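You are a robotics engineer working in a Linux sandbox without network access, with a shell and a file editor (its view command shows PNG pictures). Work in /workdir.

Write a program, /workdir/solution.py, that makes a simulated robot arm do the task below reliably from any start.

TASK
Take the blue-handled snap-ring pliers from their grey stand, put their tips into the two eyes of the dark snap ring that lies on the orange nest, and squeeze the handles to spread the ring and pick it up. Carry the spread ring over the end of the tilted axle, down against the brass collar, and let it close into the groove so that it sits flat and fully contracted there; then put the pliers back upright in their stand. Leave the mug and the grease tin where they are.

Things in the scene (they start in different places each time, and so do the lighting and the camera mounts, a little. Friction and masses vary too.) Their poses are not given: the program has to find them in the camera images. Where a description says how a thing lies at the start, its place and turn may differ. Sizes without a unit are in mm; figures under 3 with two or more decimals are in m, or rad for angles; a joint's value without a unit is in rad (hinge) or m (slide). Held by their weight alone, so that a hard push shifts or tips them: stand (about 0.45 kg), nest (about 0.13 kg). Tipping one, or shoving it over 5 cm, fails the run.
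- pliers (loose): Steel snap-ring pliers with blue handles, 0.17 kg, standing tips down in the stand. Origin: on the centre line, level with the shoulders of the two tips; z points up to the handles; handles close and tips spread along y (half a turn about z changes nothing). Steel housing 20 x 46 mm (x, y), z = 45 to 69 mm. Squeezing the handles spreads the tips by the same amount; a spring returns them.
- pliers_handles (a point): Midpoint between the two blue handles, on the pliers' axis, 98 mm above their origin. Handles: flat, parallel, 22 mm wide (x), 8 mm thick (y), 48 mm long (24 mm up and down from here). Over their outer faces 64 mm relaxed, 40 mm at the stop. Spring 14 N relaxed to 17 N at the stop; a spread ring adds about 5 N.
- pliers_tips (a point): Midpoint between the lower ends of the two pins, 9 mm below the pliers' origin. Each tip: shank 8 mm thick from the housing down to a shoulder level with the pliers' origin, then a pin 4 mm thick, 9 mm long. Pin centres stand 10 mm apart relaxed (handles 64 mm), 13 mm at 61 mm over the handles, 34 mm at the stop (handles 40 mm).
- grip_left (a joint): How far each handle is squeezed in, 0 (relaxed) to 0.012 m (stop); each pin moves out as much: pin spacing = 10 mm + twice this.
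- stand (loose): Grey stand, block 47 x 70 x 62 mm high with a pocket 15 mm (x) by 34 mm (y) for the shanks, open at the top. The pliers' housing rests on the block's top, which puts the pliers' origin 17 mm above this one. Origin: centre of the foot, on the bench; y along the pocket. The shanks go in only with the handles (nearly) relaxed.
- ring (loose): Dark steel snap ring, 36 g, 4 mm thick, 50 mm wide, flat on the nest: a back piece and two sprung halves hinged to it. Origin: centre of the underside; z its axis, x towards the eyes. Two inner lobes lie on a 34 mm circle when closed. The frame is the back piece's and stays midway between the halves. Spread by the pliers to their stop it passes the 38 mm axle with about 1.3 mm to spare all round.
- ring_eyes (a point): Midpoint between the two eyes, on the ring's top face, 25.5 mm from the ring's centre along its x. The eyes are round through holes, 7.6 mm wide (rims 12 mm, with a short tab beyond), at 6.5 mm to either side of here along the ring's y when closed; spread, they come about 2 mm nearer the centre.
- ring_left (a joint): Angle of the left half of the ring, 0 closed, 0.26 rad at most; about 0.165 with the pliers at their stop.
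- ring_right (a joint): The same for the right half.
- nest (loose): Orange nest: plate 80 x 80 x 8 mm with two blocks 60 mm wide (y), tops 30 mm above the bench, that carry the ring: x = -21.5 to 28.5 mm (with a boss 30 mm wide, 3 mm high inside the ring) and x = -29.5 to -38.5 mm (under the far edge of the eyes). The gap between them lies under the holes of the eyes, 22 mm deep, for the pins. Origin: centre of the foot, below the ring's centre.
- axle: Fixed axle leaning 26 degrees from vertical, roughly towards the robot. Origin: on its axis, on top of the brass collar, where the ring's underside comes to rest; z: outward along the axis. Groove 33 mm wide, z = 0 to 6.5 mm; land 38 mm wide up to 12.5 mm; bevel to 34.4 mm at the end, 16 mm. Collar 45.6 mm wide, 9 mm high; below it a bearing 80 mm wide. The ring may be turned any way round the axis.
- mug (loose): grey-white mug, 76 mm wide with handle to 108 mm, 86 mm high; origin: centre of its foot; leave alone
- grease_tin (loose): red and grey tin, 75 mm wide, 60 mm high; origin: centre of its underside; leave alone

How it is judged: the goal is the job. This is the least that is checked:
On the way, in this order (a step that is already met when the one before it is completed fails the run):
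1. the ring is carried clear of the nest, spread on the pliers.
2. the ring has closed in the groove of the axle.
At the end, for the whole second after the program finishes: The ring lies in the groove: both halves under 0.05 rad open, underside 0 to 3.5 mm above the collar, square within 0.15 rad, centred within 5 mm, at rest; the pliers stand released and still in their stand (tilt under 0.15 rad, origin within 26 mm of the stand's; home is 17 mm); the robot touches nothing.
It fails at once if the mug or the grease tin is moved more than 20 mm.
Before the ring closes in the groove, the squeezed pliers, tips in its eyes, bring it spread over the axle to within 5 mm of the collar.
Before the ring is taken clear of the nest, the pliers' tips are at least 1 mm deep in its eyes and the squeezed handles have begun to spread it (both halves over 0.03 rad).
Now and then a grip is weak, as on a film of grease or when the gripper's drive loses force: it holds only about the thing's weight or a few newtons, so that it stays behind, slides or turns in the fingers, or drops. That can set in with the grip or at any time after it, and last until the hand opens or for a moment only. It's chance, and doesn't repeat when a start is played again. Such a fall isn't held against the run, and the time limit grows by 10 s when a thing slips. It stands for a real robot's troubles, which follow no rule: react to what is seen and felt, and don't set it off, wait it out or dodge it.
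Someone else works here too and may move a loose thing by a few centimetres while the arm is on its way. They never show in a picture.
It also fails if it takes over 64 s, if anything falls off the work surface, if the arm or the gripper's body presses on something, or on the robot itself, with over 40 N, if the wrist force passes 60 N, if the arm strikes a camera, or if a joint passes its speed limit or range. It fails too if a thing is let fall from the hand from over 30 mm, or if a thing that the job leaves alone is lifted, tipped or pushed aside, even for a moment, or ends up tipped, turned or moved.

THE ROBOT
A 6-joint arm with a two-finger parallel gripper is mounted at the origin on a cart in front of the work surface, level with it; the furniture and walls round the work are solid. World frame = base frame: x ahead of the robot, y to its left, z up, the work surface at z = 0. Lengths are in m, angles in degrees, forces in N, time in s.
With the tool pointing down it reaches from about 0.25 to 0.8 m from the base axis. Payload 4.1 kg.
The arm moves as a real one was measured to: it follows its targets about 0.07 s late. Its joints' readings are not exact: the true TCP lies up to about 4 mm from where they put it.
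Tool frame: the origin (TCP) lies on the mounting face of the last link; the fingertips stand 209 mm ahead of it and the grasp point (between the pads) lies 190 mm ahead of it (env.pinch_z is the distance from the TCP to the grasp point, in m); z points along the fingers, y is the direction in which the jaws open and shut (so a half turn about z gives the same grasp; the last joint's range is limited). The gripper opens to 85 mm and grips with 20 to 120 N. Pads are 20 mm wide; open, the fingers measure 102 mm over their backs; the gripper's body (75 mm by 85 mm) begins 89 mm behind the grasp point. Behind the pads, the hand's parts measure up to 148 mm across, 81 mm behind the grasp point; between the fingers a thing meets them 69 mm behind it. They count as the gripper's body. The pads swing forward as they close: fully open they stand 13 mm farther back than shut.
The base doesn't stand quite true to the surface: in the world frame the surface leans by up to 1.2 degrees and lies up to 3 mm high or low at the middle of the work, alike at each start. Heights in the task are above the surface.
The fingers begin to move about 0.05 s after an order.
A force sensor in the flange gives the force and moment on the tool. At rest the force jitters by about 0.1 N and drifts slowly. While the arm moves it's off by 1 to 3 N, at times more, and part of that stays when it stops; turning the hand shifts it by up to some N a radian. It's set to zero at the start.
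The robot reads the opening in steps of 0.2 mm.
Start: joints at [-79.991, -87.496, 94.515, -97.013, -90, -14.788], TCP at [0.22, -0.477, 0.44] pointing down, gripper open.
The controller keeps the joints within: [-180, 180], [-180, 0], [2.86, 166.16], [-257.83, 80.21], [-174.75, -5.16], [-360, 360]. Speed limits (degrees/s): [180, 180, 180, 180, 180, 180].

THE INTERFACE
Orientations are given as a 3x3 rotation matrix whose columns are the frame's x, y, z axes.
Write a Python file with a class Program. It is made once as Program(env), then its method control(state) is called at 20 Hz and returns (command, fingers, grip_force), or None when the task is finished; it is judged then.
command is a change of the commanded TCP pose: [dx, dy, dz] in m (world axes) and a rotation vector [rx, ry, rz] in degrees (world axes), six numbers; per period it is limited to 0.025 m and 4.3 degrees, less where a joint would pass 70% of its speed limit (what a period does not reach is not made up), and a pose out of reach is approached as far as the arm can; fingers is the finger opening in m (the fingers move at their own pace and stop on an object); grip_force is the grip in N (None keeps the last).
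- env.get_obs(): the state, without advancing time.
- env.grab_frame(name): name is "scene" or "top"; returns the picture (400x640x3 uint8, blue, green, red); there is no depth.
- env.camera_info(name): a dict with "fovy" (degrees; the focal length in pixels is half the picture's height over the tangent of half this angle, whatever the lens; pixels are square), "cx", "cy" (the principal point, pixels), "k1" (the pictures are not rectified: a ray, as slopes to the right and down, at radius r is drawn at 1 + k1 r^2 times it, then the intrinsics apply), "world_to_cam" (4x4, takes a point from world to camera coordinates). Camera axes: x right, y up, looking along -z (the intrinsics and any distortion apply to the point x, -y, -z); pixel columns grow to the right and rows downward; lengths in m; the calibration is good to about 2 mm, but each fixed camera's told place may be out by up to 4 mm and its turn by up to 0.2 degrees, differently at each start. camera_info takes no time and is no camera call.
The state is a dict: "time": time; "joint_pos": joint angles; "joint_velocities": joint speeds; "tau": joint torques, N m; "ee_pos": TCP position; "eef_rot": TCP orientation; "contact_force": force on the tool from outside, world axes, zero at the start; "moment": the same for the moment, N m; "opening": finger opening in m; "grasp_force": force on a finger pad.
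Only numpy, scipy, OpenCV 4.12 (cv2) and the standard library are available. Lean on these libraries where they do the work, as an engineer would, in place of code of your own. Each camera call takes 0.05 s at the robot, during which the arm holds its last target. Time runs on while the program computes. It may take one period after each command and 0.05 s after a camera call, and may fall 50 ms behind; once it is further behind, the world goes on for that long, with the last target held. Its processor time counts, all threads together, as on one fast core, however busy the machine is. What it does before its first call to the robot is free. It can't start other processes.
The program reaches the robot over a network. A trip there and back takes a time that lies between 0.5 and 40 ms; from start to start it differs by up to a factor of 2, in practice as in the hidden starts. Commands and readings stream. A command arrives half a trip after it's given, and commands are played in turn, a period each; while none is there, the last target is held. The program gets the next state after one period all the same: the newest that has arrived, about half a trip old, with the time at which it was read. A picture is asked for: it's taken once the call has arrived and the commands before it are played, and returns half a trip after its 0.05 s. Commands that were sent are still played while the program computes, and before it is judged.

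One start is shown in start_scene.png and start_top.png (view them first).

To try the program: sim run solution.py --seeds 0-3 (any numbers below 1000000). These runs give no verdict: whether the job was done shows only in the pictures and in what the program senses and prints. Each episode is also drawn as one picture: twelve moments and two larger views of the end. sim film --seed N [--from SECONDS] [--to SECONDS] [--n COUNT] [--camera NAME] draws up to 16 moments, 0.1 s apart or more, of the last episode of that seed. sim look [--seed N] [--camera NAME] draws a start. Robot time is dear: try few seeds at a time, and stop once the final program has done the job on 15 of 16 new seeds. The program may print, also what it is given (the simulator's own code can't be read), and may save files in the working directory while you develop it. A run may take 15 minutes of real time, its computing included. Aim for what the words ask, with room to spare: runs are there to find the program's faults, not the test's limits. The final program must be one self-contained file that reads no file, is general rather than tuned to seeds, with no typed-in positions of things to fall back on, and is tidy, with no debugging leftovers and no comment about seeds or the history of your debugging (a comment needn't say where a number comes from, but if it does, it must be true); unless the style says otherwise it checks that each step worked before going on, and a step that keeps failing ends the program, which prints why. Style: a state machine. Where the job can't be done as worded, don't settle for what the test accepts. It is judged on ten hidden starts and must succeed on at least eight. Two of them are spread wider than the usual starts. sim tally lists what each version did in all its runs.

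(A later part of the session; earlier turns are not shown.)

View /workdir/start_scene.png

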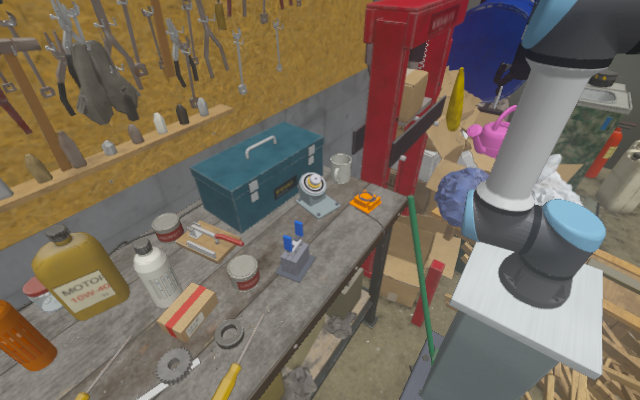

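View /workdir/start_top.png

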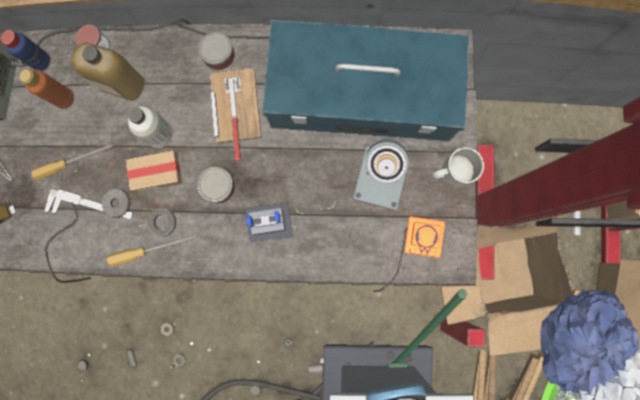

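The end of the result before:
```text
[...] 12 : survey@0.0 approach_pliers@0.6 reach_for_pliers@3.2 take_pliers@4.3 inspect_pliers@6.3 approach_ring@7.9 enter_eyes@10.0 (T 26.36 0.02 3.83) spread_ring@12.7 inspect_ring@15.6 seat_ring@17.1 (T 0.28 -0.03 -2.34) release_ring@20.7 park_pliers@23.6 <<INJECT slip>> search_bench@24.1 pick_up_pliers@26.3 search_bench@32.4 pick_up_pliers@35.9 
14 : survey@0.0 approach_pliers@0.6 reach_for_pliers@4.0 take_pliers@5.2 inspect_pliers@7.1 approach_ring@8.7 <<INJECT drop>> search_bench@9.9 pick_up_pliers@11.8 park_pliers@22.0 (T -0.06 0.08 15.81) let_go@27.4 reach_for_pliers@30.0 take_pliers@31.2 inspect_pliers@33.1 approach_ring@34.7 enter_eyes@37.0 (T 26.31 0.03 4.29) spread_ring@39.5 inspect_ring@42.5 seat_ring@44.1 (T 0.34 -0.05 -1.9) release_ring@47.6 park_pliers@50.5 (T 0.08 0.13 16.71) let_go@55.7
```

```bash
cd /workdir; python3 show.py 8 t | sed -n '/STATE inspect_ring/,/STATE leave/p' | head -32; python3 show.py 12 t | sed -n '/STATE pick_up/,$p'; python3 show.py 12 f 31.6 32.4;  python3 show.py 8 i 17 24; python3 - <<'E'
import cv2,numpy as np
a=cv2.imread('pics/z.png');r=[cv2.resize(cv2.imread(f'pics/film_50_{s}.png')[760:1000,x:x+320],(640,480),interpolation=2) for x in(160,750) for s in(2,7,12)]
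cv2.imwrite('pics/z.png',np.vstack([a,np.hstack(r[:3]),np.hstack(r[3:])]))
E
```

View /workdir/pics/z.png

```text
 16.6 STATE inspect_ring grip[ -0.52  -0.01 -94.8    0.01  -0.08   0.  ] hang[ 0.   0.  -4.2  0.   0.   0. ]
 16.6   = search_grip None 0.05s
 16.6    fit#17 top [-0.22  0.01 -0.03 -0.17 -0.08 -0.85  4.69  3.73] sd [0.16 0.35 0.11 0.12 0.24 0.21 0.29 1.42] mis [7.5] 0.04s -> [ 0.22 -0.01  0.03  0.17  0.08  0.85 -4.69 -3.73] GATED
 16.6    fit#18 top [-0.18 -0.07 -0.09  0.18  0.5  -0.93  4.7   4.28] sd [0.16 0.35 0.12 0.11 0.23 0.19 0.23 0.9 ] mis [7.59] 0.06s -> [ 0.13  0.01 -0.06  0.45  0.9   0.14 -0.71 -2.29] 
 16.6    fit#19 scn [ 1.07  1.1   1.7   4.65  1.02 -1.28  9.22 -1.29] sd [0.42 0.43 1.09 1.17 0.59 0.96 0.96 2.62] mis [10.14] 0.07s -> [-0.81 -0.89 -0.6   1.78 -0.81  2.11 -2.6   1.72] 
 16.6    fit#20 top [-0.05 -0.06  0.06 -0.49 -1.32 -0.06  0.45  2.52] sd [0.17 0.35 0.12 0.12 0.25 0.22 0.24 0.86] mis [8.02] 0.06s -> [ 0.03  0.02 -0.04  0.35  0.76  0.12 -0.61 -2.14] 
 16.6    fit#21 scn [ 0.76  0.89  0.61 -3.77  1.49 -0.93  0.53  2.79] sd [0.41 0.4  1.08 1.16 0.61 0.97 0.91 2.58] mis [9.98] 0.06s -> [-0.59 -0.78 -0.73  1.66 -1.2   0.74 -1.89 -2.39] 
 16.6   = watch_pliers 17.808367662750996 0.83s
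 16.6   = ring_is_held True 0.02s
 16.6 STATE return_ring grip[ -9.17  -0.13 -81.18   0.05   1.84  -0.01] hang[-2.21  0.05 -4.54 -0.    2.77 -0.03]
 19.5   = search_grip None 0.03s
 19.5    fit#22 scn [-0.12 -0.46  1.84 -3.36 -0.05  2.03 -1.87  0.35] sd [0.28 0.79 0.43 0.41 0.93 1.71 1.35 2.84] mis [17.31] 0.04s -> [ 0.38  0.27 -1.06  0.71  0.34 -1.43  0.07 -0.12] 
 19.5   = watch_pliers 0 0.17s
 19.5    search 79.7 [ -44.65 -175.22    0.  ] 154 0.00s
 19.5    search 88.0 [ -42.65 -179.22    0.  ] 124 0.00s
 19.5    fit#23 scn [0.03 0.02 0.03] sd [0.19 0.14 0.47] mis [14.46] 0.00s -> [-0.02 -0.01 -0.02] 
 19.5   = follow 0 0.01s
 21.5   ADV True [ -4.12 322.72  46.02  -0.46  -2.48 -19.8 ]
 21.5 STATE leave_ring grip[ -8.03   0.05 -84.56   0.02   2.3   -0.02] hang[-2.37  0.06 -3.84 -0.01  2.68 -0.04]
 55.8 STATE inspect_ring grip[  0.4   -0.06 -94.67   0.03  -0.2   -0.  ] hang[ 0.   0.  -4.2  0.   0.   0. ]
 55.8   = search_grip None 0.05s
 55.8    fit#38 top [ 0.3   0.04  0.16 -0.16 -0.02 -0.71  1.89 -0.87] sd [0.18 0.25 0.07 0.08 0.16 0.08 0.12 0.58] mis [5.39] 0.04s -> [-0.26 -0.04 -0.11  0.16  0.12  0.1  -0.25 -0.33] 
 55.8    fit#39 scn [ 0.04  0.16 -0.41 -0.67 -0.28 -0.44 -1.65 -2.93] sd [0.17 0.16 0.15 0.15 0.16 0.22 0.2  0.74] mis [5.81] 0.04s -> [-0.12 -0.27  0.26  0.31  0.17  0.21  0.28  1.72] 
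 55.8   = watch_pliers 0 0.31s
 55.8   = ring_is_held True 0.02s
 57.2 STATE seat_ring grip[  0.49  -0.11 -95.06   0.01  -0.19   0.03] hang[-0.45 -0.23 -5.91  0.01 -3.59  0.15]
 57.2   = search_grip None 0.05s
 57.2    fit#40 top [ 0.18 -0.51  0.01 -0.06  0.35 -0.21  0.92  3.39] sd [0.26 0.41 0.1  0.12 0.27 0.15 0.22 0.95] mis [8.82] 0.04s -> [-0.17  0.47 -0.01  0.04 -0.27  0.17 -0.72 -2.89] 
 57.2    fit#41 scn [ 0.04  0.47 -0.16 -0.32 -0.74  0.28  0.01 -2.69] sd [0.26 0.25 0.21 0.21 0.24 0.2  0.19 0.77] mis [7.5] 0.04s -> [-0.03 -0.46  0.17  0.25  0.64 -0.17 -0.04  2.16] 
 57.2   = watch_pliers 0 0.32s
 26.3 STATE pick_up_pliers grip[ -1.4   -0.07 -96.68   0.05  -0.02  -0.  ] hang[-0.47  0.04 -5.13 -0.   -0.78 -0.02]
 26.3    search 25.0 [-96.  30.   0.] -100 0.02s
 26.3    search 25.0 [-94.  28.   0.] -106 0.00s
 26.3    fit#22 top [4.78 1.13 3.73] sd [0.87 0.53 0.73] mis [16.87] 0.02s -> [-0.26  0.06 -0.02] 
 26.3    fit#23 scn [ 0.4  -0.57  6.61] sd [0.99 0.93 1.27] mis [35.87] 0.02s -> [-0.42  0.39 -4.88] 
 31.5   ADV False [ 44.39 -96.64 -45.15  32.35  36.9  -77.54]
 32.4 STATE search_bench grip[ -1.4   -0.07 -96.66   0.05  -0.02  -0.  ] hang[-0.46  0.04 -5.12 -0.   -0.79 -0.03]
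 35.9    search -19.9 [ -89.52 -142.37    0.  ] 164 0.01s
 35.9    search -8.7 [ -91.52 -144.37    0.  ] 164 0.00s
 35.9    fit#24 scn [-0.05 -0.15  0.15] sd [0.08 0.06 0.19] mis [4.96] 0.01s -> [ 0.03  0.1  -0.09] 
 35.9   = follow 0 0.02s
 35.9 STATE pick_up_pliers grip[ -1.4   -0.07 -96.65   0.05  -0.02  -0.  ] hang[-0.46  0.04 -5.12 -0.   -0.78 -0.03]
 35.9    search 25.0 [-84.  36.   0.] -100 0.02s
 35.9    search 25.0 [-84.  32.   0.] -106 0.00s
 35.9    fit#25 top [ 5.86 -0.56  0.7 ] sd [1.43 0.61 0.76] mis [18.] 0.02s -> [-0.53  0.14 -0.01] 
 35.9    fit#26 scn [2.09 1.02 6.39] sd [1.12 1.06 1.46] mis [38.86] 0.01s -> [-0.85 -0.04 -4.8 ] 
 35.9 PRINT Stopped in pick_up_pliers: there is no room for the hand round the fallen pliers
 35.9 END bench [550.   160.01   3.79  -0.95   0.24   0.  ] joints [0.05 0.01 0.08 0.04 0.06 0.  ] mount [32.61  5.23  0.36]
pick_up_p 31.64 [472.14 313.07 147.92] [-0.1  0.1  0.4] [ 1.22 -0.21  0.01] 78.3 81.6 0.0
pick_up_p 31.69 [472.21 313.52 148.38] [-0.9 -0.   0.4] [ 1.22 -0.2   0.01] 76.6 80.0 0.0
pick_up_p 31.74 [472.27 313.97 148.81] [ 0.  -0.2  0.2] [ 1.23 -0.19  0.  ] 75.0 78.4 0.0
pick_up_p 31.79 [472.3  314.4  149.22] [-0.6 -0.5 -0.2] [ 1.2  -0.14 -0.05] 73.3 76.7 0.1
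pick_up_p 31.84 [472.34 314.81 149.61] [-0.7  0.   0.2] [ 1.21 -0.17 -0.02] 71.6 75.1 0.0
pick_up_p 31.89 [472.39 315.2  150.  ] [-1.6  0.   1. ] [ 1.08 -0.01 -0.14] 69.9 73.3 0.4
pick_up_p 31.94 [472.43 315.58 150.37] [-1.  -0.9  0.3] [ 1.1  -0.01 -0.15] 68.3 71.7 0.4
pick_up_p 31.99 [472.49 315.94 150.72] [-1.1 -0.4  0.9] [ 1.11 -0.06 -0.11] 66.6 70.0 0.3
pick_up_p 32.04 [472.54 316.29 151.05] [-0.7 -0.2  0.8] [ 1.13 -0.08 -0.1 ] 64.9 68.4 0.3
pick_up_p 32.09 [472.58 316.63 151.38] [-1.2  0.1  1.1] [ 1.13 -0.06 -0.11] 63.2 66.6 0.3
pick_up_p 32.14 [472.63 316.95 151.7 ] [-0.6 -0.4  0.7] [ 1.12 -0.05 -0.11] 61.6 65.0 0.3
pick_up_p 32.19 [472.67 317.26 152.  ] [-1.  -0.2  0.5] [ 1.11 -0.06 -0.09] 59.9 63.4 0.3
pick_up_p 32.24 [472.71 317.56 152.29] [-1.  -0.4  0.7] [ 1.11 -0.06 -0.11] 59.9 61.7 0.3
pick_up_p 32.29 [472.75 317.82 152.55] [-1.1  0.3  0.6] [ 1.11 -0.05 -0.12] 59.9 59.9 0.3
pick_up_p 32.34 [472.79 317.91 152.65] [-1.2 -0.2 -0.2] [ 1.14 -0.06 -0.1 ] 59.9 59.9 0.2
pick_up_p 32.39 [472.81 317.92 152.66] [-1.1 -0.  -0. ] [ 1.16 -0.08 -0.09] 59.9 59.9 0.2
```

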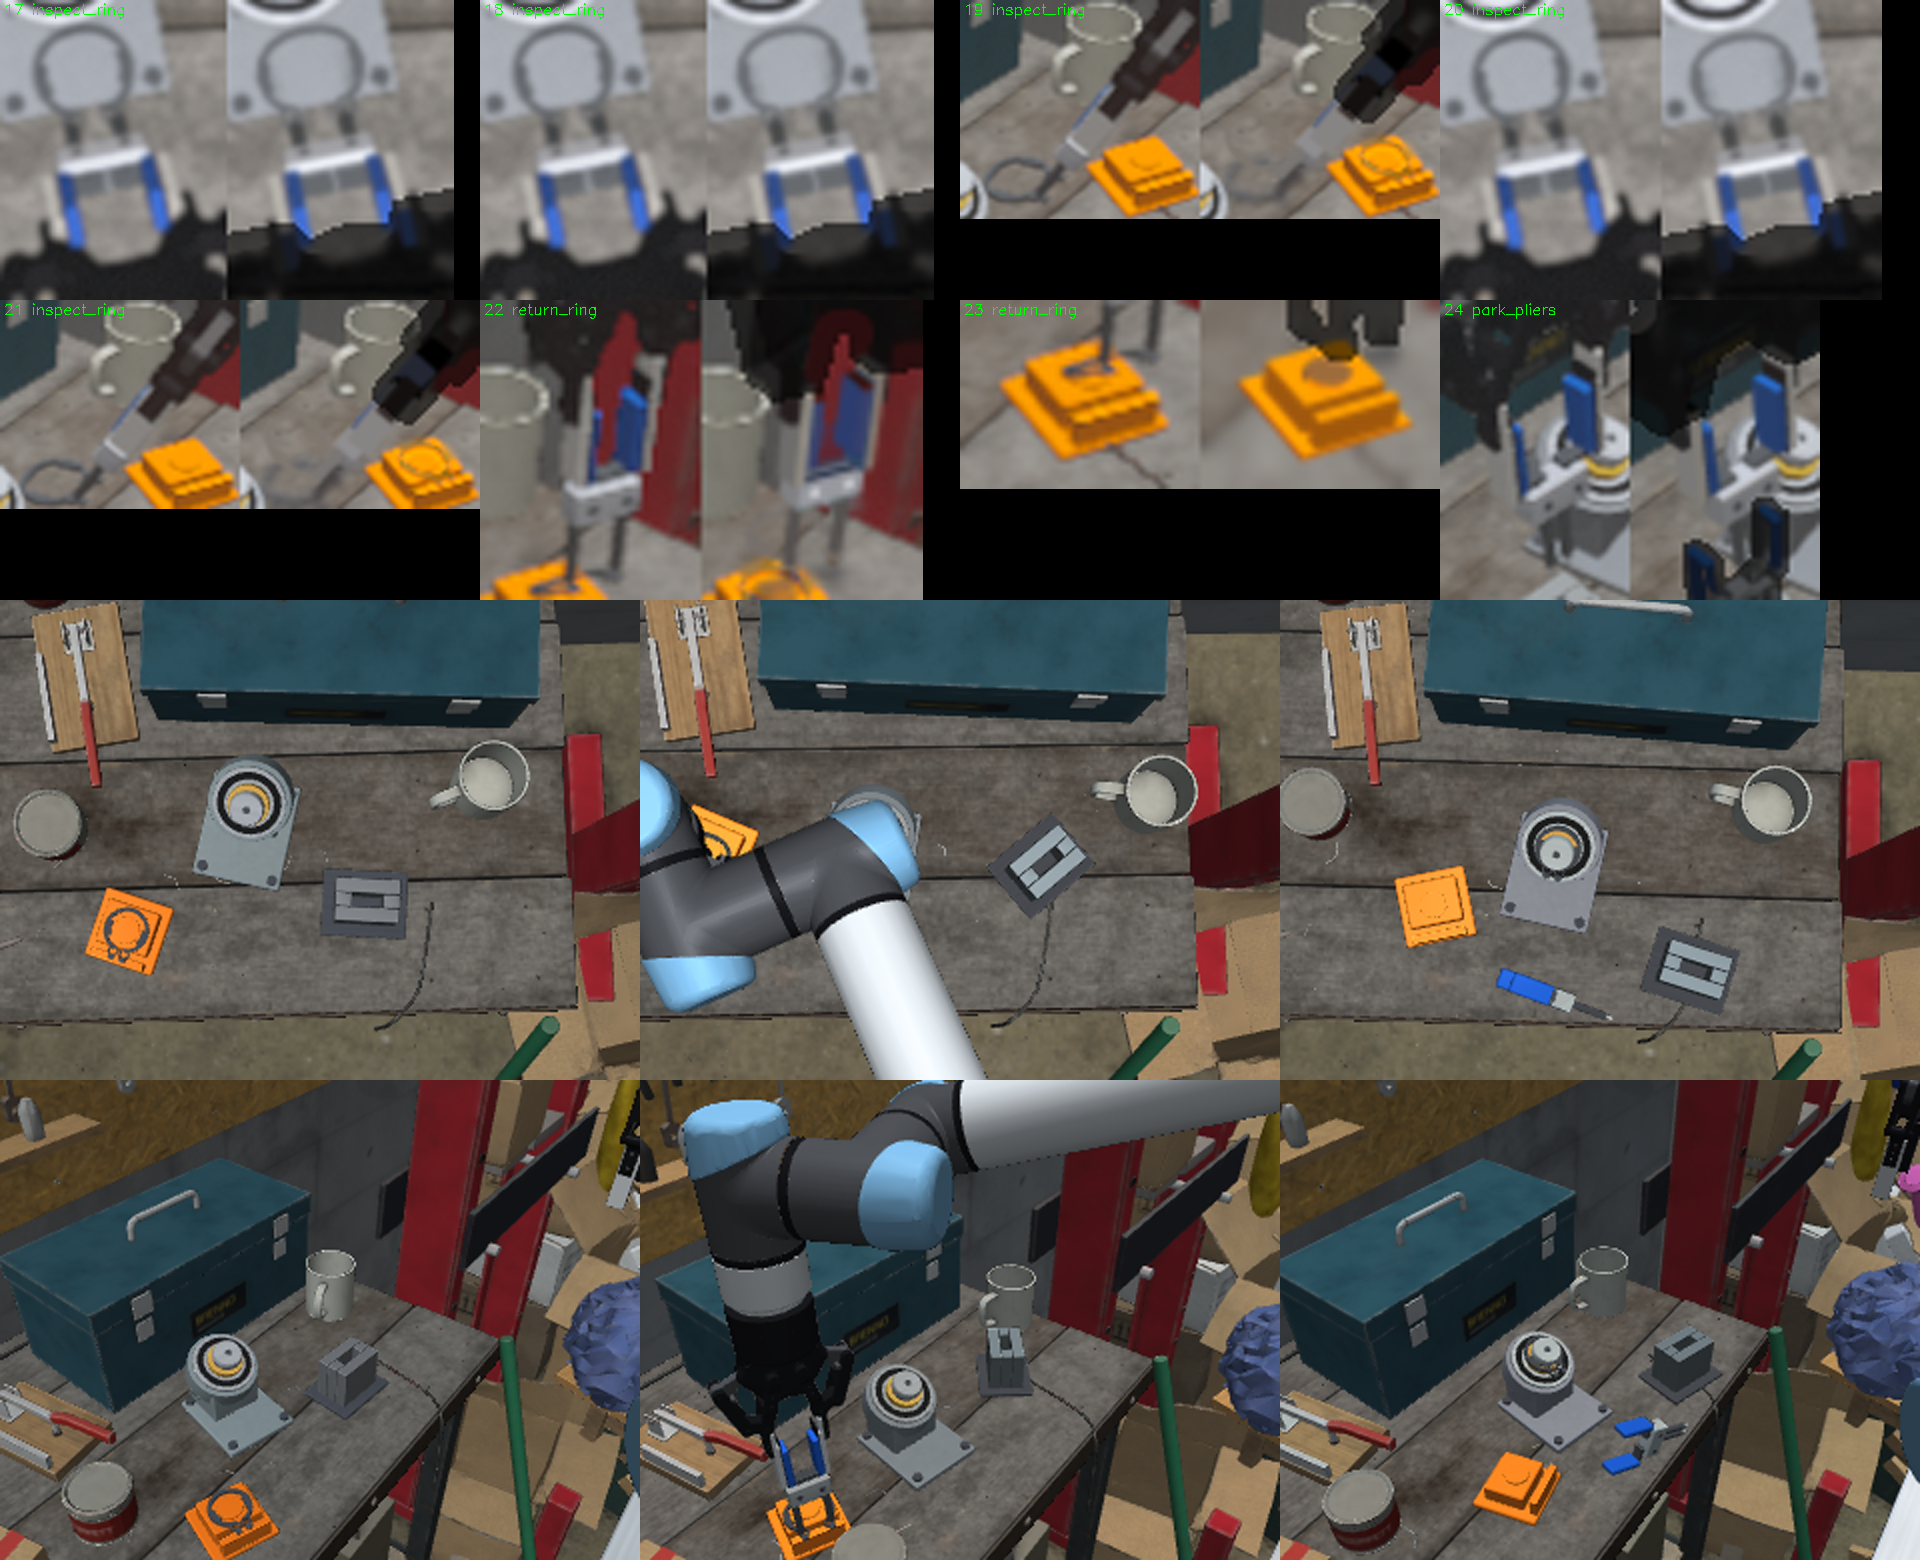

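```bash
cd /workdir; python3 - <<'E'
from ed import *
between('    def search_grip','    def ring_is_on_axle','''    def search_grip(self, views):
        """The rough pose in the fingers that shows best, and whether it clearly beats the believed one."""
        pin = 5 + (RELAXED - self.gap()) / 2
        steel = np.r_[STEEL_POINTS, MM * np.array([(0, y, z) for y in (-pin, pin) for z in range(4, 40, 6)])]
        maps = {view: (blurred(self.change(view), 0.7), blurred(blue(self.pictures[view]), 0.7) / 50)
                for view in views}
        pads, grip = self.pads(), self.belief["grip"]

        def scores(angle, slides):
            turned = turn(Y, angle) @ grip
            shown = [self.sample(view, image, apply(pads, apply(turned, points) + slides)).mean(-1)
                     for view in views for image, points in zip(maps[view], (steel, HANDLE_POINTS))]
            return np.mean(shown, axis=0) - np.abs(slides[:, 0]) @ (6, 0, 2)
        slides = MM * np.array([[(x, 0, z)] for x in range(-12, 13, 3) for z in range(-36, 22, 3)])
        angles = np.arange(-48, 49, 3) * DEG
        table = np.array([scores(angle, slides) for angle in angles])
        turned, slid = np.unravel_index(table.argmax(), table.shape)
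        return (pose(slides[slid, 0], Y * angles[turned]) @ grip,
                table.max() > scores(0, np.zeros((1, 1, 3)))[0] + 0.12)

    def refit(self, views, layout_for, starts, doubts):
        """The pose, slid and turned in its x-z plane from one of the starts, whose layout explains
        all the views best. Also returns by how much its last shape lessens what is unexplained."""
        to_cameras = [inv(self.belief[view]) for view in views]
        hull, wide = self.hand_layout(False)[:1], sum(map(layout_for, starts), [])
        windows = [Window(self.cameras[view], self.pictures[view], self.backdrop(view),
                          moved(T, wide), moved(T, [*hull, self.first_pliers]))
                   for view, T in zip(views, to_cameras)]

        def unexplained(layout):
            return sum(window.unexplained(moved(T, layout)) for window, T in zip(windows, to_cameras))

        def varied(x, start):
            return shift(x[0], 0, x[1]) @ turn(Y, x[2] * DEG) @ start

        def cost(x, start):
            T = varied(x, start)
            slide = (T @ inv(starts[0]))[:3:2, 3] / MM
            return unexplained(layout_for(T)) + np.sum((slide / doubts) ** 2)
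        options = {"initial_simplex": 4 * np.eye(4, 3) - 1, "xatol": 0.4, "fatol": 3, "maxfev": 50}
        tries = [(minimize(cost, np.zeros(3), (start,), "Nelder-Mead", options=options), start)
                 for start in sorted(starts, key=partial(cost, np.zeros(3)))[:2]]
        result, start = min(tries, key=lambda entry: entry[0].fun)
        layout = layout_for(varied(result.x, start))
        return varied(result.x, start), unexplained(layout[:-1]) - unexplained(layout)

    def watch_pliers(self, views):
        """Measure the pliers in the fingers; returns how far they have slipped, in mm."""
        before, shape = self.belief["grip"], pliers_shape(self.gap())
        held = [Body(shape, self.held_pliers, 60, [Y])]
        self.belief.loosen("grip", doubt((0.15, 0.05, 0.15), (0, 0.1, 0)))
        rough, elsewhere = self.search_grip(views)
        if not elsewhere and all(self.learn(self.sight_hand(view, held), gate=5) for view in views):
            return 0
        pads, fingers = self.pads(), fingers_shape(self.gap())
        starts = [before] + [shift(z=z) @ turn(Y, angle * DEG) @ rough for z in (-5, 0, 5) for angle in (-4, 0, 4)]
        found, _ = self.refit(views, lambda grip: [(fingers, pads), (shape, pads @ grip)], starts, (1, 8))
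        self.belief.reset("grip", found, doubt((1.5, 0.3, 1.5), (0.15, 1, 0.2)))
        for view in views:
            self.learn(self.sight_hand(view, held), gate=5)
        return separation(before, self.belief["grip"])

    def watch_ring(self, views):
        """Measure the ring on the pins; returns whether it is there."""
        shape, (_, fingers, pliers) = ring_shape(SPREAD_ANGLE), self.hand_layout(True)
        hidden = [*self.hand_layout(True), self.first_pliers]
        starts = [self.belief["hang"] @ turn(Y, angle * DEG) for angle in (0, 8, -8, -16, -24, -32)]
        found, evidence = self.refit(
            views, lambda hang: [fingers, pliers, (shape, pliers[1] @ hang @ shift(-EYES_SPREAD))], starts, (0.3, 1))
        if evidence < 15:
            return False
        if separation(starts[0], found) > 7:
            self.belief.reset("hang", found, self.HANG_DOUBT)
        for view in views:
            self.learn(self.sight(view, [Body(shape, self.held_ring, 2, [Y])], hidden, True), gate=5)
        return True

    def note_pickup(self, depth):
        """The ring's underside hangs `depth` mm below the pliers' shoulders."""
        self.belief.reset("hang", shift(z=-depth), self.HANG_DOUBT)

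''')
edit('from scipy.spatial','from scipy.optimize import minimize\nfrom scipy.spatial',
'''keep it up to date."""
''','''keep it up to date."""
    HANG_DOUBT = doubt((0.6, 0.4, 0.8), (0.5, 2, 0.5))
''',
'''def blurred(''','''def moved(T, layout):
    """A layout is a list of shapes with their poses."""
    return [(shape, T @ where) for shape, where in layout]


def blurred(''','A layout is a list of shapes with their poses in the camera\'s frame.','Its layouts are given in the camera\'s frame.',
'[(shape, to_camera @ T) for shape, T in hidden]','moved(to_camera, hidden)',
'''    moved = pose(rotvec=step[3:]) @ T
    moved[:3, 3] = T[:3, 3] + step[:3]
    return moved''','''    result = pose(rotvec=step[3:]) @ T
    result[:3, 3] = T[:3, 3] + step[:3]
    return result''',
'''    def painter(self, cover, weight):
''','''    def background(self, cover):
        """The backdrop, adjusted to what is seen round the shapes."""
        bare = (blurred(cover[..., 0], self.camera.blur) > 0.97) & self.visible
        bare = bare[..., None].astype(np.float32) + 1e-6
        return self.backdrop + blurred((self.seen - self.backdrop) * bare, 1.2) / blurred(bare, 1.2)

    def painter(self, cover, weight, background):
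''','''        bare = ((soft[..., 0] > 0.97) & self.visible)[..., None].astype(np.float32) + 1e-6
        background = self.backdrop + blurred((self.seen - self.backdrop) * bare, 1.2) / blurred(bare, 1.2)
''','','self.painter(cover, weight)','self.painter(cover, weight, self.background(cover))',
'''    def fit(self, layout_at''','''    def unexplained(self, layout):
        """About how many pixels neither the layout nor the backdrop accounts for."""
        cover = self.cover(layout)
        squares = ((self.seen - self.painter(cover, self.visible, self.backdrop)(cover)) ** 2).mean(-1)
        return (squares / (squares + 15 ** 2))[self.visible].sum()

    def fit(self, layout_at''',
'''    def look_at_pliers(self, *views, with_ring=False):
        """Whether they have slipped."""
        self.world.photograph(*views)
        return self.world.watch_pliers(views, with_ring) > self.SLIPPED
''','''    def pliers_slipped(self, *views):
        """Takes new pictures."""
        self.world.photograph(*views)
        return self.world.watch_pliers(views) > self.SLIPPED

    def after_slip_with_ring(self):
        """One small slip is allowed for; a large or a second one calls for a new grip."""
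        self.slips += 1
        small = separation(shift(z=-GRIP_HEIGHT), self.world.belief["grip"]) < 25
        return self.inspect_ring if small and self.slips == 1 else self.return_ring
''',
'''        self.tries = 0

    def control''','''        self.tries = self.slips = 0

    def control''',
'''        self.tries = 0
        world.belief.reset("hang", shift(z=-RING_THICKNESS - self.bare_pin() - 0.2),
                           doubt((0.5, 0.4, 0.7), (0.5, 2, 0.5)))
        yield from self.travel(self.viewpoint())
''','''        self.tries = self.slips = 0
        world.note_pickup(RING_THICKNESS + self.bare_pin() + 0.2)
''',
'''        slipped = self.look_at_pliers("top", "scene", with_ring=True)
        if not world.ring_is_held():
            return self.search_bench
        if slipped:
            return self.return_ring
''','''        yield from self.travel(self.viewpoint())
        slipped = self.pliers_slipped(*VIEWS)
        if not world.watch_ring(VIEWS):
            return self.search_bench
        if slipped:
            return self.after_slip_with_ring()
''',
'''        if self.look_at_pliers("top", "scene", with_ring=True):
            yield from self.carry(world.held_pliers() @ shift(z=30))
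            return self.return_ring
''','''        if self.pliers_slipped(*VIEWS):
            yield from self.carry(world.held_pliers() @ shift(z=30))
            return self.after_slip_with_ring()
''',
'''        world.belief.loosen("hang", doubt((0.5, 0.5, 1), (0.5, 4, 0.5)))
        return self.seat_ring''','''        world.belief.loosen("hang", world.HANG_DOUBT)
        return self.inspect_ring''',
'''        slipped = self.look_at_pliers("scene", with_ring=True)
''','''        slipped = self.look_at_pliers("scene")
''','NEST_HEIGHT + 50','NEST_HEIGHT + 70',
'''NEST_HEIGHT + 10))
        yield from self.arm.advance(15, -12 * world.nest()[:3, 2], limit=2.5, give=2)''','''NEST_HEIGHT + 25))
        yield from self.arm.advance(40, -18 * world.nest()[:3, 2], limit=4, give=2)''',
'''        world.place_ring(play=1)
''','','''        self.world.belief.loosen("ring", doubt((2, 2, 0), (0, 0, 5)))
        return self.park_pliers''','''        return self.search_bench''',
'''        if not self.holding:
            arm.fingers = OPEN
''','''        arm.fingers = HOLD if self.holding else OPEN
''','''        if self.holding:
            return self.approach_ring''','''        if self.holding:
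            return self.park_pliers''','Something has fallen: stand back','Something is out of place: stand back',
'''        views = ("top", "scene")
        self.photograph(*views)''','''        self.photograph(*VIEWS)''','"pliers", views,','"pliers", VIEWS,','"nest", views,','"nest", VIEWS,','''        for view in views:
            groups''','''        for view in VIEWS:
            groups''','''        views = ("top", "scene")
        found = self.find("fallen pliers", ["top"], blue, FALLEN_PLIERS_PROBES, 25, *WHOLE_BENCH, range(0, 180, 20))''','''        found = self.find("pliers lying flat on the bench", ["top"], blue, FALLEN_PLIERS_PROBES, 33,
                          *WHOLE_BENCH, range(0, 180, 20))''','gate=6) for view in views):\n            raise','gate=6) for view in VIEWS):\n            raise',
'PICTURE_SIZE = ','VIEWS = ("top", "scene")\nPICTURE_SIZE = ','world.photograph("top", "scene")','world.photograph(*VIEWS)','self.look_at_pliers("top", "scene")','self.pliers_slipped(*VIEWS)')
s=open('solution.py').read().replace('look_at_pliers','pliers_slipped');open('solution.py','w').write(s)
edit("'ring_is_held'","'watch_ring'","'search_grip',","","s.painter(c,s.visible.astype(np.float32))","s.painter(c,s.visible.astype(np.float32),s.background(c))","%100==0","%60==0",f='devtail.py')
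E
cat > t10.py <<'E'
from off import *
import copy,time
from multiprocessing import Pool
def one(sd):
    L=pickle.load(open(f'data/r{sd}.pkl','rb'));p=L['pics'][0][2];d={n:(L['info'][n],[p[n]]) for n in p};d['st']=L['pics'][0][1];e=Env(d);w=World(e,Arm(e));w.survey();rng=np.random.default_rng(sd);o=[]
    rf=w.refit;ev=[]
    def refit(*a):
        r=rf(*a);ev.append((round(float(r[1])),round(separation(a[2][0],r[0]),1)));return r
    w.refit=refit
    for i,(t,st,p,b) in enumerate(L['pics']):
        if t not in('take_pliers','inspect_pliers','approach_ring','inspect_ring','seat_ring','park_pliers'):continue
        w.arm.read(st);w.pictures.update({k:v.astype(np.float32) for k,v in p.items()});r=[];t0=time.time()
        for k in range(4):
            w.belief.__dict__.update(copy.deepcopy(b))
            if k:s=[0,.25,.6,1][k];z=rng.uniform(-3,25)*s;w.belief.nominal['grip']=shift(rng.normal()*2*s,0,z)@turn(Y,rng.uniform(-30,30)*s*DEG)@w.belief.nominal['grip']
            m=w.watch_pliers(list(p));tip=inv(w.axle())@w.held_pliers()
            if k==0:
                ref=tip;r.append('%.0f|'%m)
                if t=='inspect_ring':t1=time.time();ok=w.watch_ring(VIEWS);r.append(f"{ok}{ev[-1]}{offset(w.held_pliers(),w.held_ring())}{time.time()-t1:.1f}s")
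            else:r.append('%.1f'%norm(offset(ref,tip))+('' if m else '?'))
        o.append(t[:9]+' '+' '.join(r))
    return f'{sd} '+'  '.join(o)
for l in Pool(4).map(one,[9,10,11,13,15,16,17,18,19,20]):print(l)
E
OMP_NUM_THREADS=1 python3 t10.py
```

```text
9 take_plie 0| 2.3 2.3 2.4  inspect_p 0| 0.7 0.7 0.7  approach_ 0| 0.4 33.5? 1.0  inspect_r 0| True(256, np.float64(3.0))[-24.18  -0.22  -4.29]0.4s 10.5? 4.5? 2.0  seat_ring 0| 8.8? 6.9? 16.2  park_plie 0| 0.6 0.5 0.5
10 take_plie 0| 1.3 1.0 18.2?  inspect_p 0| 0.5 0.4 1.4  approach_ 0| 0.7 0.7 0.7  inspect_r 0| True(253, np.float64(2.6))[-23.84  -0.05  -4.22]0.4s 0.5 11.7? 0.5  seat_ring 0| 7.8? 24.4? 0.7  park_plie 0| 0.9 0.9 9.6
11 take_plie 0| 1.2? 24.8? 43.6?  inspect_p 0| 1.4? 24.0? 18.4?  approach_ 0| 12.7? 1.7? 1.0  inspect_r 0| True(234, np.float64(4.3))[-23.76   0.45  -4.96]0.4s 0.1 0.4 0.4  seat_ring 0| 0.4 0.2 0.5  park_plie 0| 0.7 1.7? 0.5
13 take_plie 0| 9.2? 24.0? 2.6  inspect_p 0| 0.2 0.3 0.4  approach_ 0| 0.3 9.5? 0.2  inspect_r 0| True(256, np.float64(1.6))[-24.09  -0.04  -4.7 ]0.4s 9.5? 0.8 1.0  seat_ring 0| 11.9? 14.7? 1.4  park_plie 0| 0.7 13.7? 16.4?
15 take_plie 0| 2.6 2.7 18.2?  inspect_p 0| 1.2 0.1 0.6  approach_ 0| 0.9 0.6 0.8  inspect_r 0| True(269, np.float64(2.1))[-23.85  -0.09  -4.64]0.3s 0.5 0.6 0.5  seat_ring 0| 0.4? 0.9 49.8?  park_plie 0| 13.5? 11.5? 0.7
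16 take_plie 0| 0.6 0.4 41.8  inspect_p 0| 0.2 0.2 0.6  approach_ 0| 0.1 0.1 0.1  inspect_r 0| True(256, np.float64(3.1))[-23.57  -0.09  -5.41]0.4s 2.3? 0.5 0.6  seat_ring 0| 0.7 0.7 0.6  park_plie 0| 2.5? 0.8 0.2
17 take_plie 0| 2.6 2.4 24.9?  inspect_p 0| 0.7? 0.6 0.3  approach_ 0| 0.7 0.7 25.0?  inspect_r 0| True(276, np.float64(2.6))[-23.89   0.02  -4.44]0.3s 7.5? 7.0? 0.7  seat_ring 0| 1.0 1.2 1.0  park_plie 0| 3.5? 15.7? 0.6
18 take_plie 0| 2.1 2.1? 15.4?  inspect_p 0| 9.6 10.7 8.4  approach_ 0| 1.1 1.1 1.0  inspect_r 0| True(253, np.float64(2.5))[-24.01   0.31  -4.92]0.4s 0.5 0.5 25.0?  seat_ring 0| 0.8 0.8 0.8  park_plie 0| 0.4 0.4 1.6
19 take_plie 0| 2.1 1.9 25.8?  inspect_p 0| 2.6? 5.0 1.3  approach_ 0| 0.5 1.5? 18.8?  inspect_r 0| True(263, np.float64(3.1))[-23.8    0.06  -5.45]0.4s 7.5? 0.4 0.5  seat_ring 0| 0.7 0.8 0.8  park_plie 0| 0.2 0.4 17.1?
20 take_plie 0| 0.3 0.4 0.3  inspect_p 0| 0.6 0.2 0.3  approach_ 0| 1.0? 1.1 15.3?  inspect_r 0| True(197, np.float64(4.6))[-24.06  -0.23  -4.91]0.4s 10.4? 14.9? 25.0?  seat_ring 0| 8.1? 0.4 20.2?  park_plie 0| 0.1 14.5? 0.1
```

```bash
cd /workdir; python3 - <<'E'
from ed import *
between('    def change(self','    def refit','')
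between('HANDLE_POINTS =','STEEL_POINTS','')
edit('''        rough, elsewhere = self.search_grip(views)
        if not elsewhere and all(self.learn(self.sight_hand(view, held), gate=5) for view in views):
            return 0
''','''        sightings = [self.sight_hand(view, held) for view in views]
        if min(s.explained for s in sightings) > 0.55 and all(self.learn(s, gate=5) for s in sightings):
            return 0
''','''[shift(z=z) @ turn(Y, angle * DEG) @ rough for z in (-5, 0, 5) for angle in (-4, 0, 4)]''',
'''[shift(z=z) @ turn(Y, angle * DEG) @ before
                             for z in range(-30, 7, 6) for angle in range(-45, 31, 5)]''',
'''        change = self.change("top")
''','''        change = np.abs(self.pictures["top"] - self.backdrop("top")).max(-1).clip(0, 25)
''','"residual noise misfit"','"residual noise misfit explained"',
'''        return Sighting(partial(residual, pivots(fitted)), covariance + 0.2 ** 2 * np.eye(cuts[-1]), misfit)''',
'''        return Sighting(partial(residual, pivots(fitted)), covariance + 0.2 ** 2 * np.eye(cuts[-1]), misfit,
                        window.explained(layout_at(fitted)) if on_backdrop else None)''',
'''    def fit(self, layout_at''','''    def explained(self, layout):
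        """The share of the difference from the backdrop that the layout accounts for."""
        cover = self.cover(layout)
        errors = (self.seen - self.painter(cover, self.visible, self.backdrop)(cover), self.seen - self.backdrop)
        left, whole = ((error[self.visible] ** 2).sum() + 1 for error in errors)
        return 1 - left / whole

    def fit(self, layout_at''')
s=open('solution.py').read().replace('STEEL_POINTS','HOUSING_POINTS');open('solution.py','w').write(s)
s=open('t10.py').read()
a=s.index("            m=w.watch_pl");b=s.index("        o.append(t[:9]")
open('t11.py','w').write(s[:a]+"            r.append('/'.join('%.0f'%(100*w.sight_hand(v,[Body(pliers_shape(w.gap()),w.held_pliers,60,[Y])]).explained) for v in p)+'|'*(k==0))\n"+s[b:])
E
OMP_NUM_THREADS=1 python3 t11.py
```

```text
9 take_plie 97| 93 54 49  inspect_p 99/94| 99/89 94/72 93/56  approach_ 97| 97 77 59  inspect_r 86/74| 83/54 87/72 46/30  seat_ring 82/82| 64/82 73/75 37/50  park_plie 95| 95 81 72
10 take_plie 98| 98 92 90  inspect_p 99/99| 99/98 96/95 88/95  approach_ 94| 94 59 62  inspect_r 70/89| 70/87 70/86 46/83  seat_ring 92/85| 82/74 56/60 88/71  park_plie 98| 98 81 78
11 take_plie 97| 97 87 78  inspect_p 98/99| 98/99 71/89 60/89  approach_ 95| 84 95 75  inspect_r 84/88| 83/90 55/81 41/76  seat_ring 85/54| 83/40 74/38 53/31  park_plie 90| 90 91 72
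13 take_plie 96| 87 86 49  inspect_p 99/96| 99/79 98/78 56/73  approach_ 97| 97 83 58  inspect_r 87/73| 87/62 78/47 32/52  seat_ring 85/82| 62/61 61/71 45/48  park_plie 96| 93 80 80
15 take_plie 97| 97 92 84  inspect_p 99/94| 99/62 79/57 64/57  approach_ 97| 75 57 53  inspect_r 89/81| 88/81 90/84 42/74  seat_ring 80/87| 80/87 45/57 36/57  park_plie 95| 81 82 93
16 take_plie 98| 98 85 77  inspect_p 98/95| 98/62 87/58 52/43  approach_ 98| 78 98 69  inspect_r 88/58| 88/57 76/36 56/13  seat_ring 82/56| 77/14 77/19 77/12  park_plie 99| 98 98 65
17 take_plie 97| 97 97 76  inspect_p 99/95| 99/94 92/81 97/94  approach_ 98| 97 98 79  inspect_r 78/70| 72/60 76/57 63/59  seat_ring 95/87| 94/85 94/85 52/60  park_plie 92| 92 71 81
18 take_plie 98| 98 98 87  inspect_p 99/93| 99/20 92/13 92/14  approach_ 97| 83 76 75  inspect_r 70/47| 70/47 69/49 63/28  seat_ring 89/85| 66/86 62/49 76/45  park_plie 88| 88 82 76
19 take_plie 97| 97 95 77  inspect_p 99/94| 99/94 99/12 87/28  approach_ 94| 81 94 76  inspect_r 84/66| 83/56 84/52 72/42  seat_ring 85/83| 81/54 74/45 71/82  park_plie 87| 86 81 74
20 take_plie 96| 96 78 75  inspect_p 95/97| 95/91 70/31 41/30  approach_ 94| 94 73 80  inspect_r 85/47| 79/26 78/24 66/12  seat_ring 83/31| 85/8 62/6 58/18  park_plie 96| 96 76 86
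```

```bash
cd /workdir; python3 - <<'E'
from ed import *
between('    def explained(self','    def fit(self','')
edit('"residual noise misfit explained"','"residual noise misfit"',''', misfit,
                        window.explained(layout_at(fitted)) if on_backdrop else None)''',', misfit)',
'''    FINE = 5      # samples along a pixel
''','','''layout, hidden):
        self.camera = camera
''','''layout, hidden, fine=5):
        self.camera = camera
        self.fine = fine  # samples along a pixel
''','''        cover = self.cover(layout)
        squares''','''        cover = self.cover(layout)
        cover = np.compress(cover.any((0, 1)), cover, axis=2)
        squares''')
s=open('solution.py').read().replace('self.FINE','self.fine');open('solution.py','w').write(s)
between('    def refit','    def note_pickup','''    def judge(self, views, layouts):
        """A function that counts the pixels which a layout like these leaves unexplained."""
        hidden, windows = [self.hand_layout(False)[0], self.first_pliers], []
        for view in views:
            T = inv(self.belief[view])
            windows.append((T, Window(self.cameras[view], self.pictures[view], self.backdrop(view),
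                                      moved(T, sum(layouts, [])), moved(T, hidden), fine=3)))
        return lambda layout: sum(window.unexplained(moved(T, layout)) for T, window in windows)

    def better_pose(self, views, layout_for, believed, others, doubts):
        """A pose near one of the others that explains the pictures clearly better, or None.

        It may slide, by about `doubts` mm, and turn in its x-z plane."""
        unexplained = self.judge(views, [layout_for(T) for T in (believed, *others)])

        def varied(x, start):
            return shift(x[0], 0, x[1]) @ turn(Y, x[2] * DEG) @ start

        def cost(T):
            slide = (T @ inv(believed))[:3:2, 3] / MM
            return unexplained(layout_for(T)) + np.sum((slide / doubts) ** 2)
        present, costs = cost(believed), [cost(T) for T in others]
        options = {"initial_simplex": 4 * np.eye(4, 3) - 1, "xatol": 0.4, "fatol": 3, "maxfev": 45}
        found, least = None, 0.93 * present - 5
        for i in np.argsort(costs)[:2]:
            if costs[i] < 1.1 * present:
                result = minimize(lambda x: cost(varied(x, others[i])), np.zeros(3),
                                  method="Nelder-Mead", options=options)
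                if result.fun < least:
                    found, least = varied(result.x, others[i]), result.fun
        return found

    def watch_pliers(self, views, with_ring):
        """Measure the pliers in the fingers; returns how far they have slipped, in mm."""
        self.belief.loosen("grip", doubt((0.15, 0.05, 0.15), (0, 0.1, 0)))
        earlier, shape = deepcopy(self.belief), pliers_shape(self.gap())
        before, held = earlier["grip"], [Body(shape, self.held_pliers, 60, [Y])]
        agrees = all(self.learn(self.sight_hand(view, held), gate=5) for view in views)

        # A fit can settle on the wrong edges, so it is also compared with slid and turned grips.
        pads, load = self.pads(), [(shape, SAME)]
        if with_ring:
            load.append((ring_shape(SPREAD_ANGLE), inv(self.held_pliers()) @ self.held_ring()))
        others = [shift(z=z) @ turn(Y, angle * DEG) @ before
                  for z in range(-28, 8, 7) for angle in range(-36, 25, 6) if z or angle]
        found = self.better_pose(views, lambda grip: [(fingers_shape(self.gap()), pads), *moved(pads @ grip, load)],
                                 self.belief["grip"], others, (1, 8))
        if found is None and agrees:
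            return 0
        self.belief = earlier
        self.belief.reset("grip", before if found is None else found, doubt((1.5, 0.3, 1.5), (0.15, 1.5, 0.2)))
        for view in views:
            self.learn(self.sight_hand(view, held), gate=5)
        return separation(before, self.belief["grip"])

    def watch_ring(self):
        """Measure the ring on the pins; returns whether it is there."""
        shape, hand, pliers = ring_shape(SPREAD_ANGLE), self.hand_layout(True), self.held_pliers()

        def layout_for(hang):
            return [*hand[1:], (shape, pliers @ hang @ shift(-EYES_SPREAD))]
        drooping = [self.belief["hang"] @ turn(Y, angle * DEG) for angle in (10, -10, -20, -30)]
        found = self.better_pose(VIEWS, layout_for, self.belief["hang"], drooping, (0.3, 1))
        if found is not None and separation(self.belief["hang"], found) > 7:
            self.belief.reset("hang", found, self.HANG_DOUBT)
        body = Body(shape, self.held_ring, 2, [Y])
        for view in VIEWS:
            self.learn(self.sight(view, [body], [*hand, self.first_pliers], on_backdrop=True), gate=5)
        layout = layout_for(self.belief["hang"])
        unexplained = self.judge(VIEWS, [layout])
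        return unexplained(layout[:-1]) - unexplained(layout) > 60

''')
edit('from functools','from copy import deepcopy\nfrom functools','watch_ring(VIEWS)','watch_ring()','self.world.watch_pliers(views)','self.world.watch_pliers(views, with_ring=self.arm.fingers == CLAMP)')
s=open('t10.py').read();a=s.index('    rf=w.refit');b=s.index('    for i,(t')
s=s[:a]+s[b:]
s=s.replace("m=w.watch_pliers(list(p))","m=w.watch_pliers(list(p),st['opening']<.04)").replace("'%.0f|'%m","'%.0f(%.1fs)|'%(m,time.time()-t0)").replace('watch_ring(VIEWS)','watch_ring()').replace('{ev[-1]}','').replace('uniform(-30,30)','uniform(-20,30)')
open('t10.py','w').write(s)
E
OMP_NUM_THREADS=1 python3 t10.py
```

```text
9 take_plie 0(0.3s)| 2.4 2.2 2.1  inspect_p 0(0.6s)| 0.6 18.6 0.6  approach_ 0(0.2s)| 3.3? 1.0 0.5  inspect_r 0(0.7s)| True[-24.18  -0.22  -4.29]0.4s 1.5 1.7 1.6  seat_ring 0(0.7s)| 0.8 0.8 0.7  park_plie 0(0.3s)| 0.7 0.7 0.6
10 take_plie 0(0.2s)| 0.8 1.0 0.8  inspect_p 0(0.6s)| 3.2? 0.7 7.5  approach_ 0(0.3s)| 2.5? 0.7 0.6  inspect_r 0(0.6s)| True[-23.84  -0.05  -4.22]0.2s 0.7 0.8 0.6  seat_ring 0(0.6s)| 0.6 0.6 0.6  park_plie 0(0.2s)| 0.9 0.9 12.7
11 take_plie 0(0.3s)| 3.1 3.0 2.8  inspect_p 0(0.6s)| 1.8? 0.5 0.6  approach_ 0(0.2s)| 1.0 2.6? 1.0  inspect_r 0(0.7s)| True[-23.76   0.45  -4.96]0.5s 0.2 0.2 0.4  seat_ring 0(0.7s)| 0.1 0.2 0.1  park_plie 0(0.3s)| 0.4 0.6 0.6
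13 take_plie 0(0.2s)| 1.5 1.2 2.7  inspect_p 0(0.6s)| 0.2 0.2 0.1  approach_ 0(0.3s)| 0.1 0.2 0.5  inspect_r 0(0.7s)| True[-24.09  -0.04  -4.7 ]0.4s 0.7 0.7 1.0  seat_ring 0(0.7s)| 0.9 0.7 0.7  park_plie 0(0.3s)| 0.6 0.7 0.9
15 take_plie 0(0.2s)| 5.3? 3.0 2.3  inspect_p 0(0.5s)| 0.6 0.2 0.4  approach_ 0(0.2s)| 0.9 0.5 0.8  inspect_r 0(0.7s)| True[-23.85  -0.09  -4.64]0.2s 0.5 0.5? 0.5  seat_ring 0(0.6s)| 1.5? 0.8 0.8  park_plie 0(0.3s)| 0.7 0.6 0.7
16 take_plie 0(0.2s)| 0.3 0.7 37.6?  inspect_p 0(0.5s)| 0.2 0.8 0.2  approach_ 0(0.2s)| 0.1 2.0? 0.1  inspect_r 0(0.7s)| True[-23.57  -0.09  -5.41]0.2s 1.1 0.4 0.5  seat_ring 0(0.6s)| 0.4 0.6 0.5  park_plie 0(0.2s)| 0.5? 0.8 0.5
17 take_plie 0(0.3s)| 2.2 4.0? 0.9  inspect_p 0(0.5s)| 0.1 0.9 0.2  approach_ 0(0.2s)| 0.8 0.7 0.8  inspect_r 0(0.6s)| True[-23.89   0.02  -4.44]0.2s 1.2 1.5 1.0  seat_ring 0(0.7s)| 0.8 0.8 0.9  park_plie 0(0.3s)| 1.4? 0.4 0.5
18 take_plie 0(0.3s)| 3.2? 4.7? 2.1  inspect_p 0(0.6s)| 10.1 10.4 0.4  approach_ 0(0.2s)| 1.1 0.9 0.9  inspect_r 0(0.7s)| True[-24.01   0.31  -4.92]0.4s 0.9 0.4 1.3  seat_ring 0(0.6s)| 0.6 0.7 0.7  park_plie 0(0.3s)| 0.4 0.5 0.8
19 take_plie 0(0.3s)| 3.8? 2.0 1.8  inspect_p 0(0.6s)| 4.9? 5.5 3.8  approach_ 0(0.2s)| 0.5 1.9? 0.5  inspect_r 0(0.6s)| True[-23.8    0.06  -5.45]0.4s 0.8 0.9 0.6  seat_ring 0(0.7s)| 0.4 0.5 0.4  park_plie 0(0.3s)| 0.2 0.2 0.3
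20 take_plie 0(0.3s)| 0.4 0.3 0.5  inspect_p 0(0.6s)| 1.3? 0.2 0.3  approach_ 0(0.2s)| 1.2? 0.9 0.7  inspect_r 0(0.7s)| True[-24.06  -0.23  -4.91]0.4s 0.2 0.2 0.2  seat_ring 0(0.7s)| 0.5 0.5 0.5  park_plie 0(0.3s)| 0.1 0.1 0.2
```

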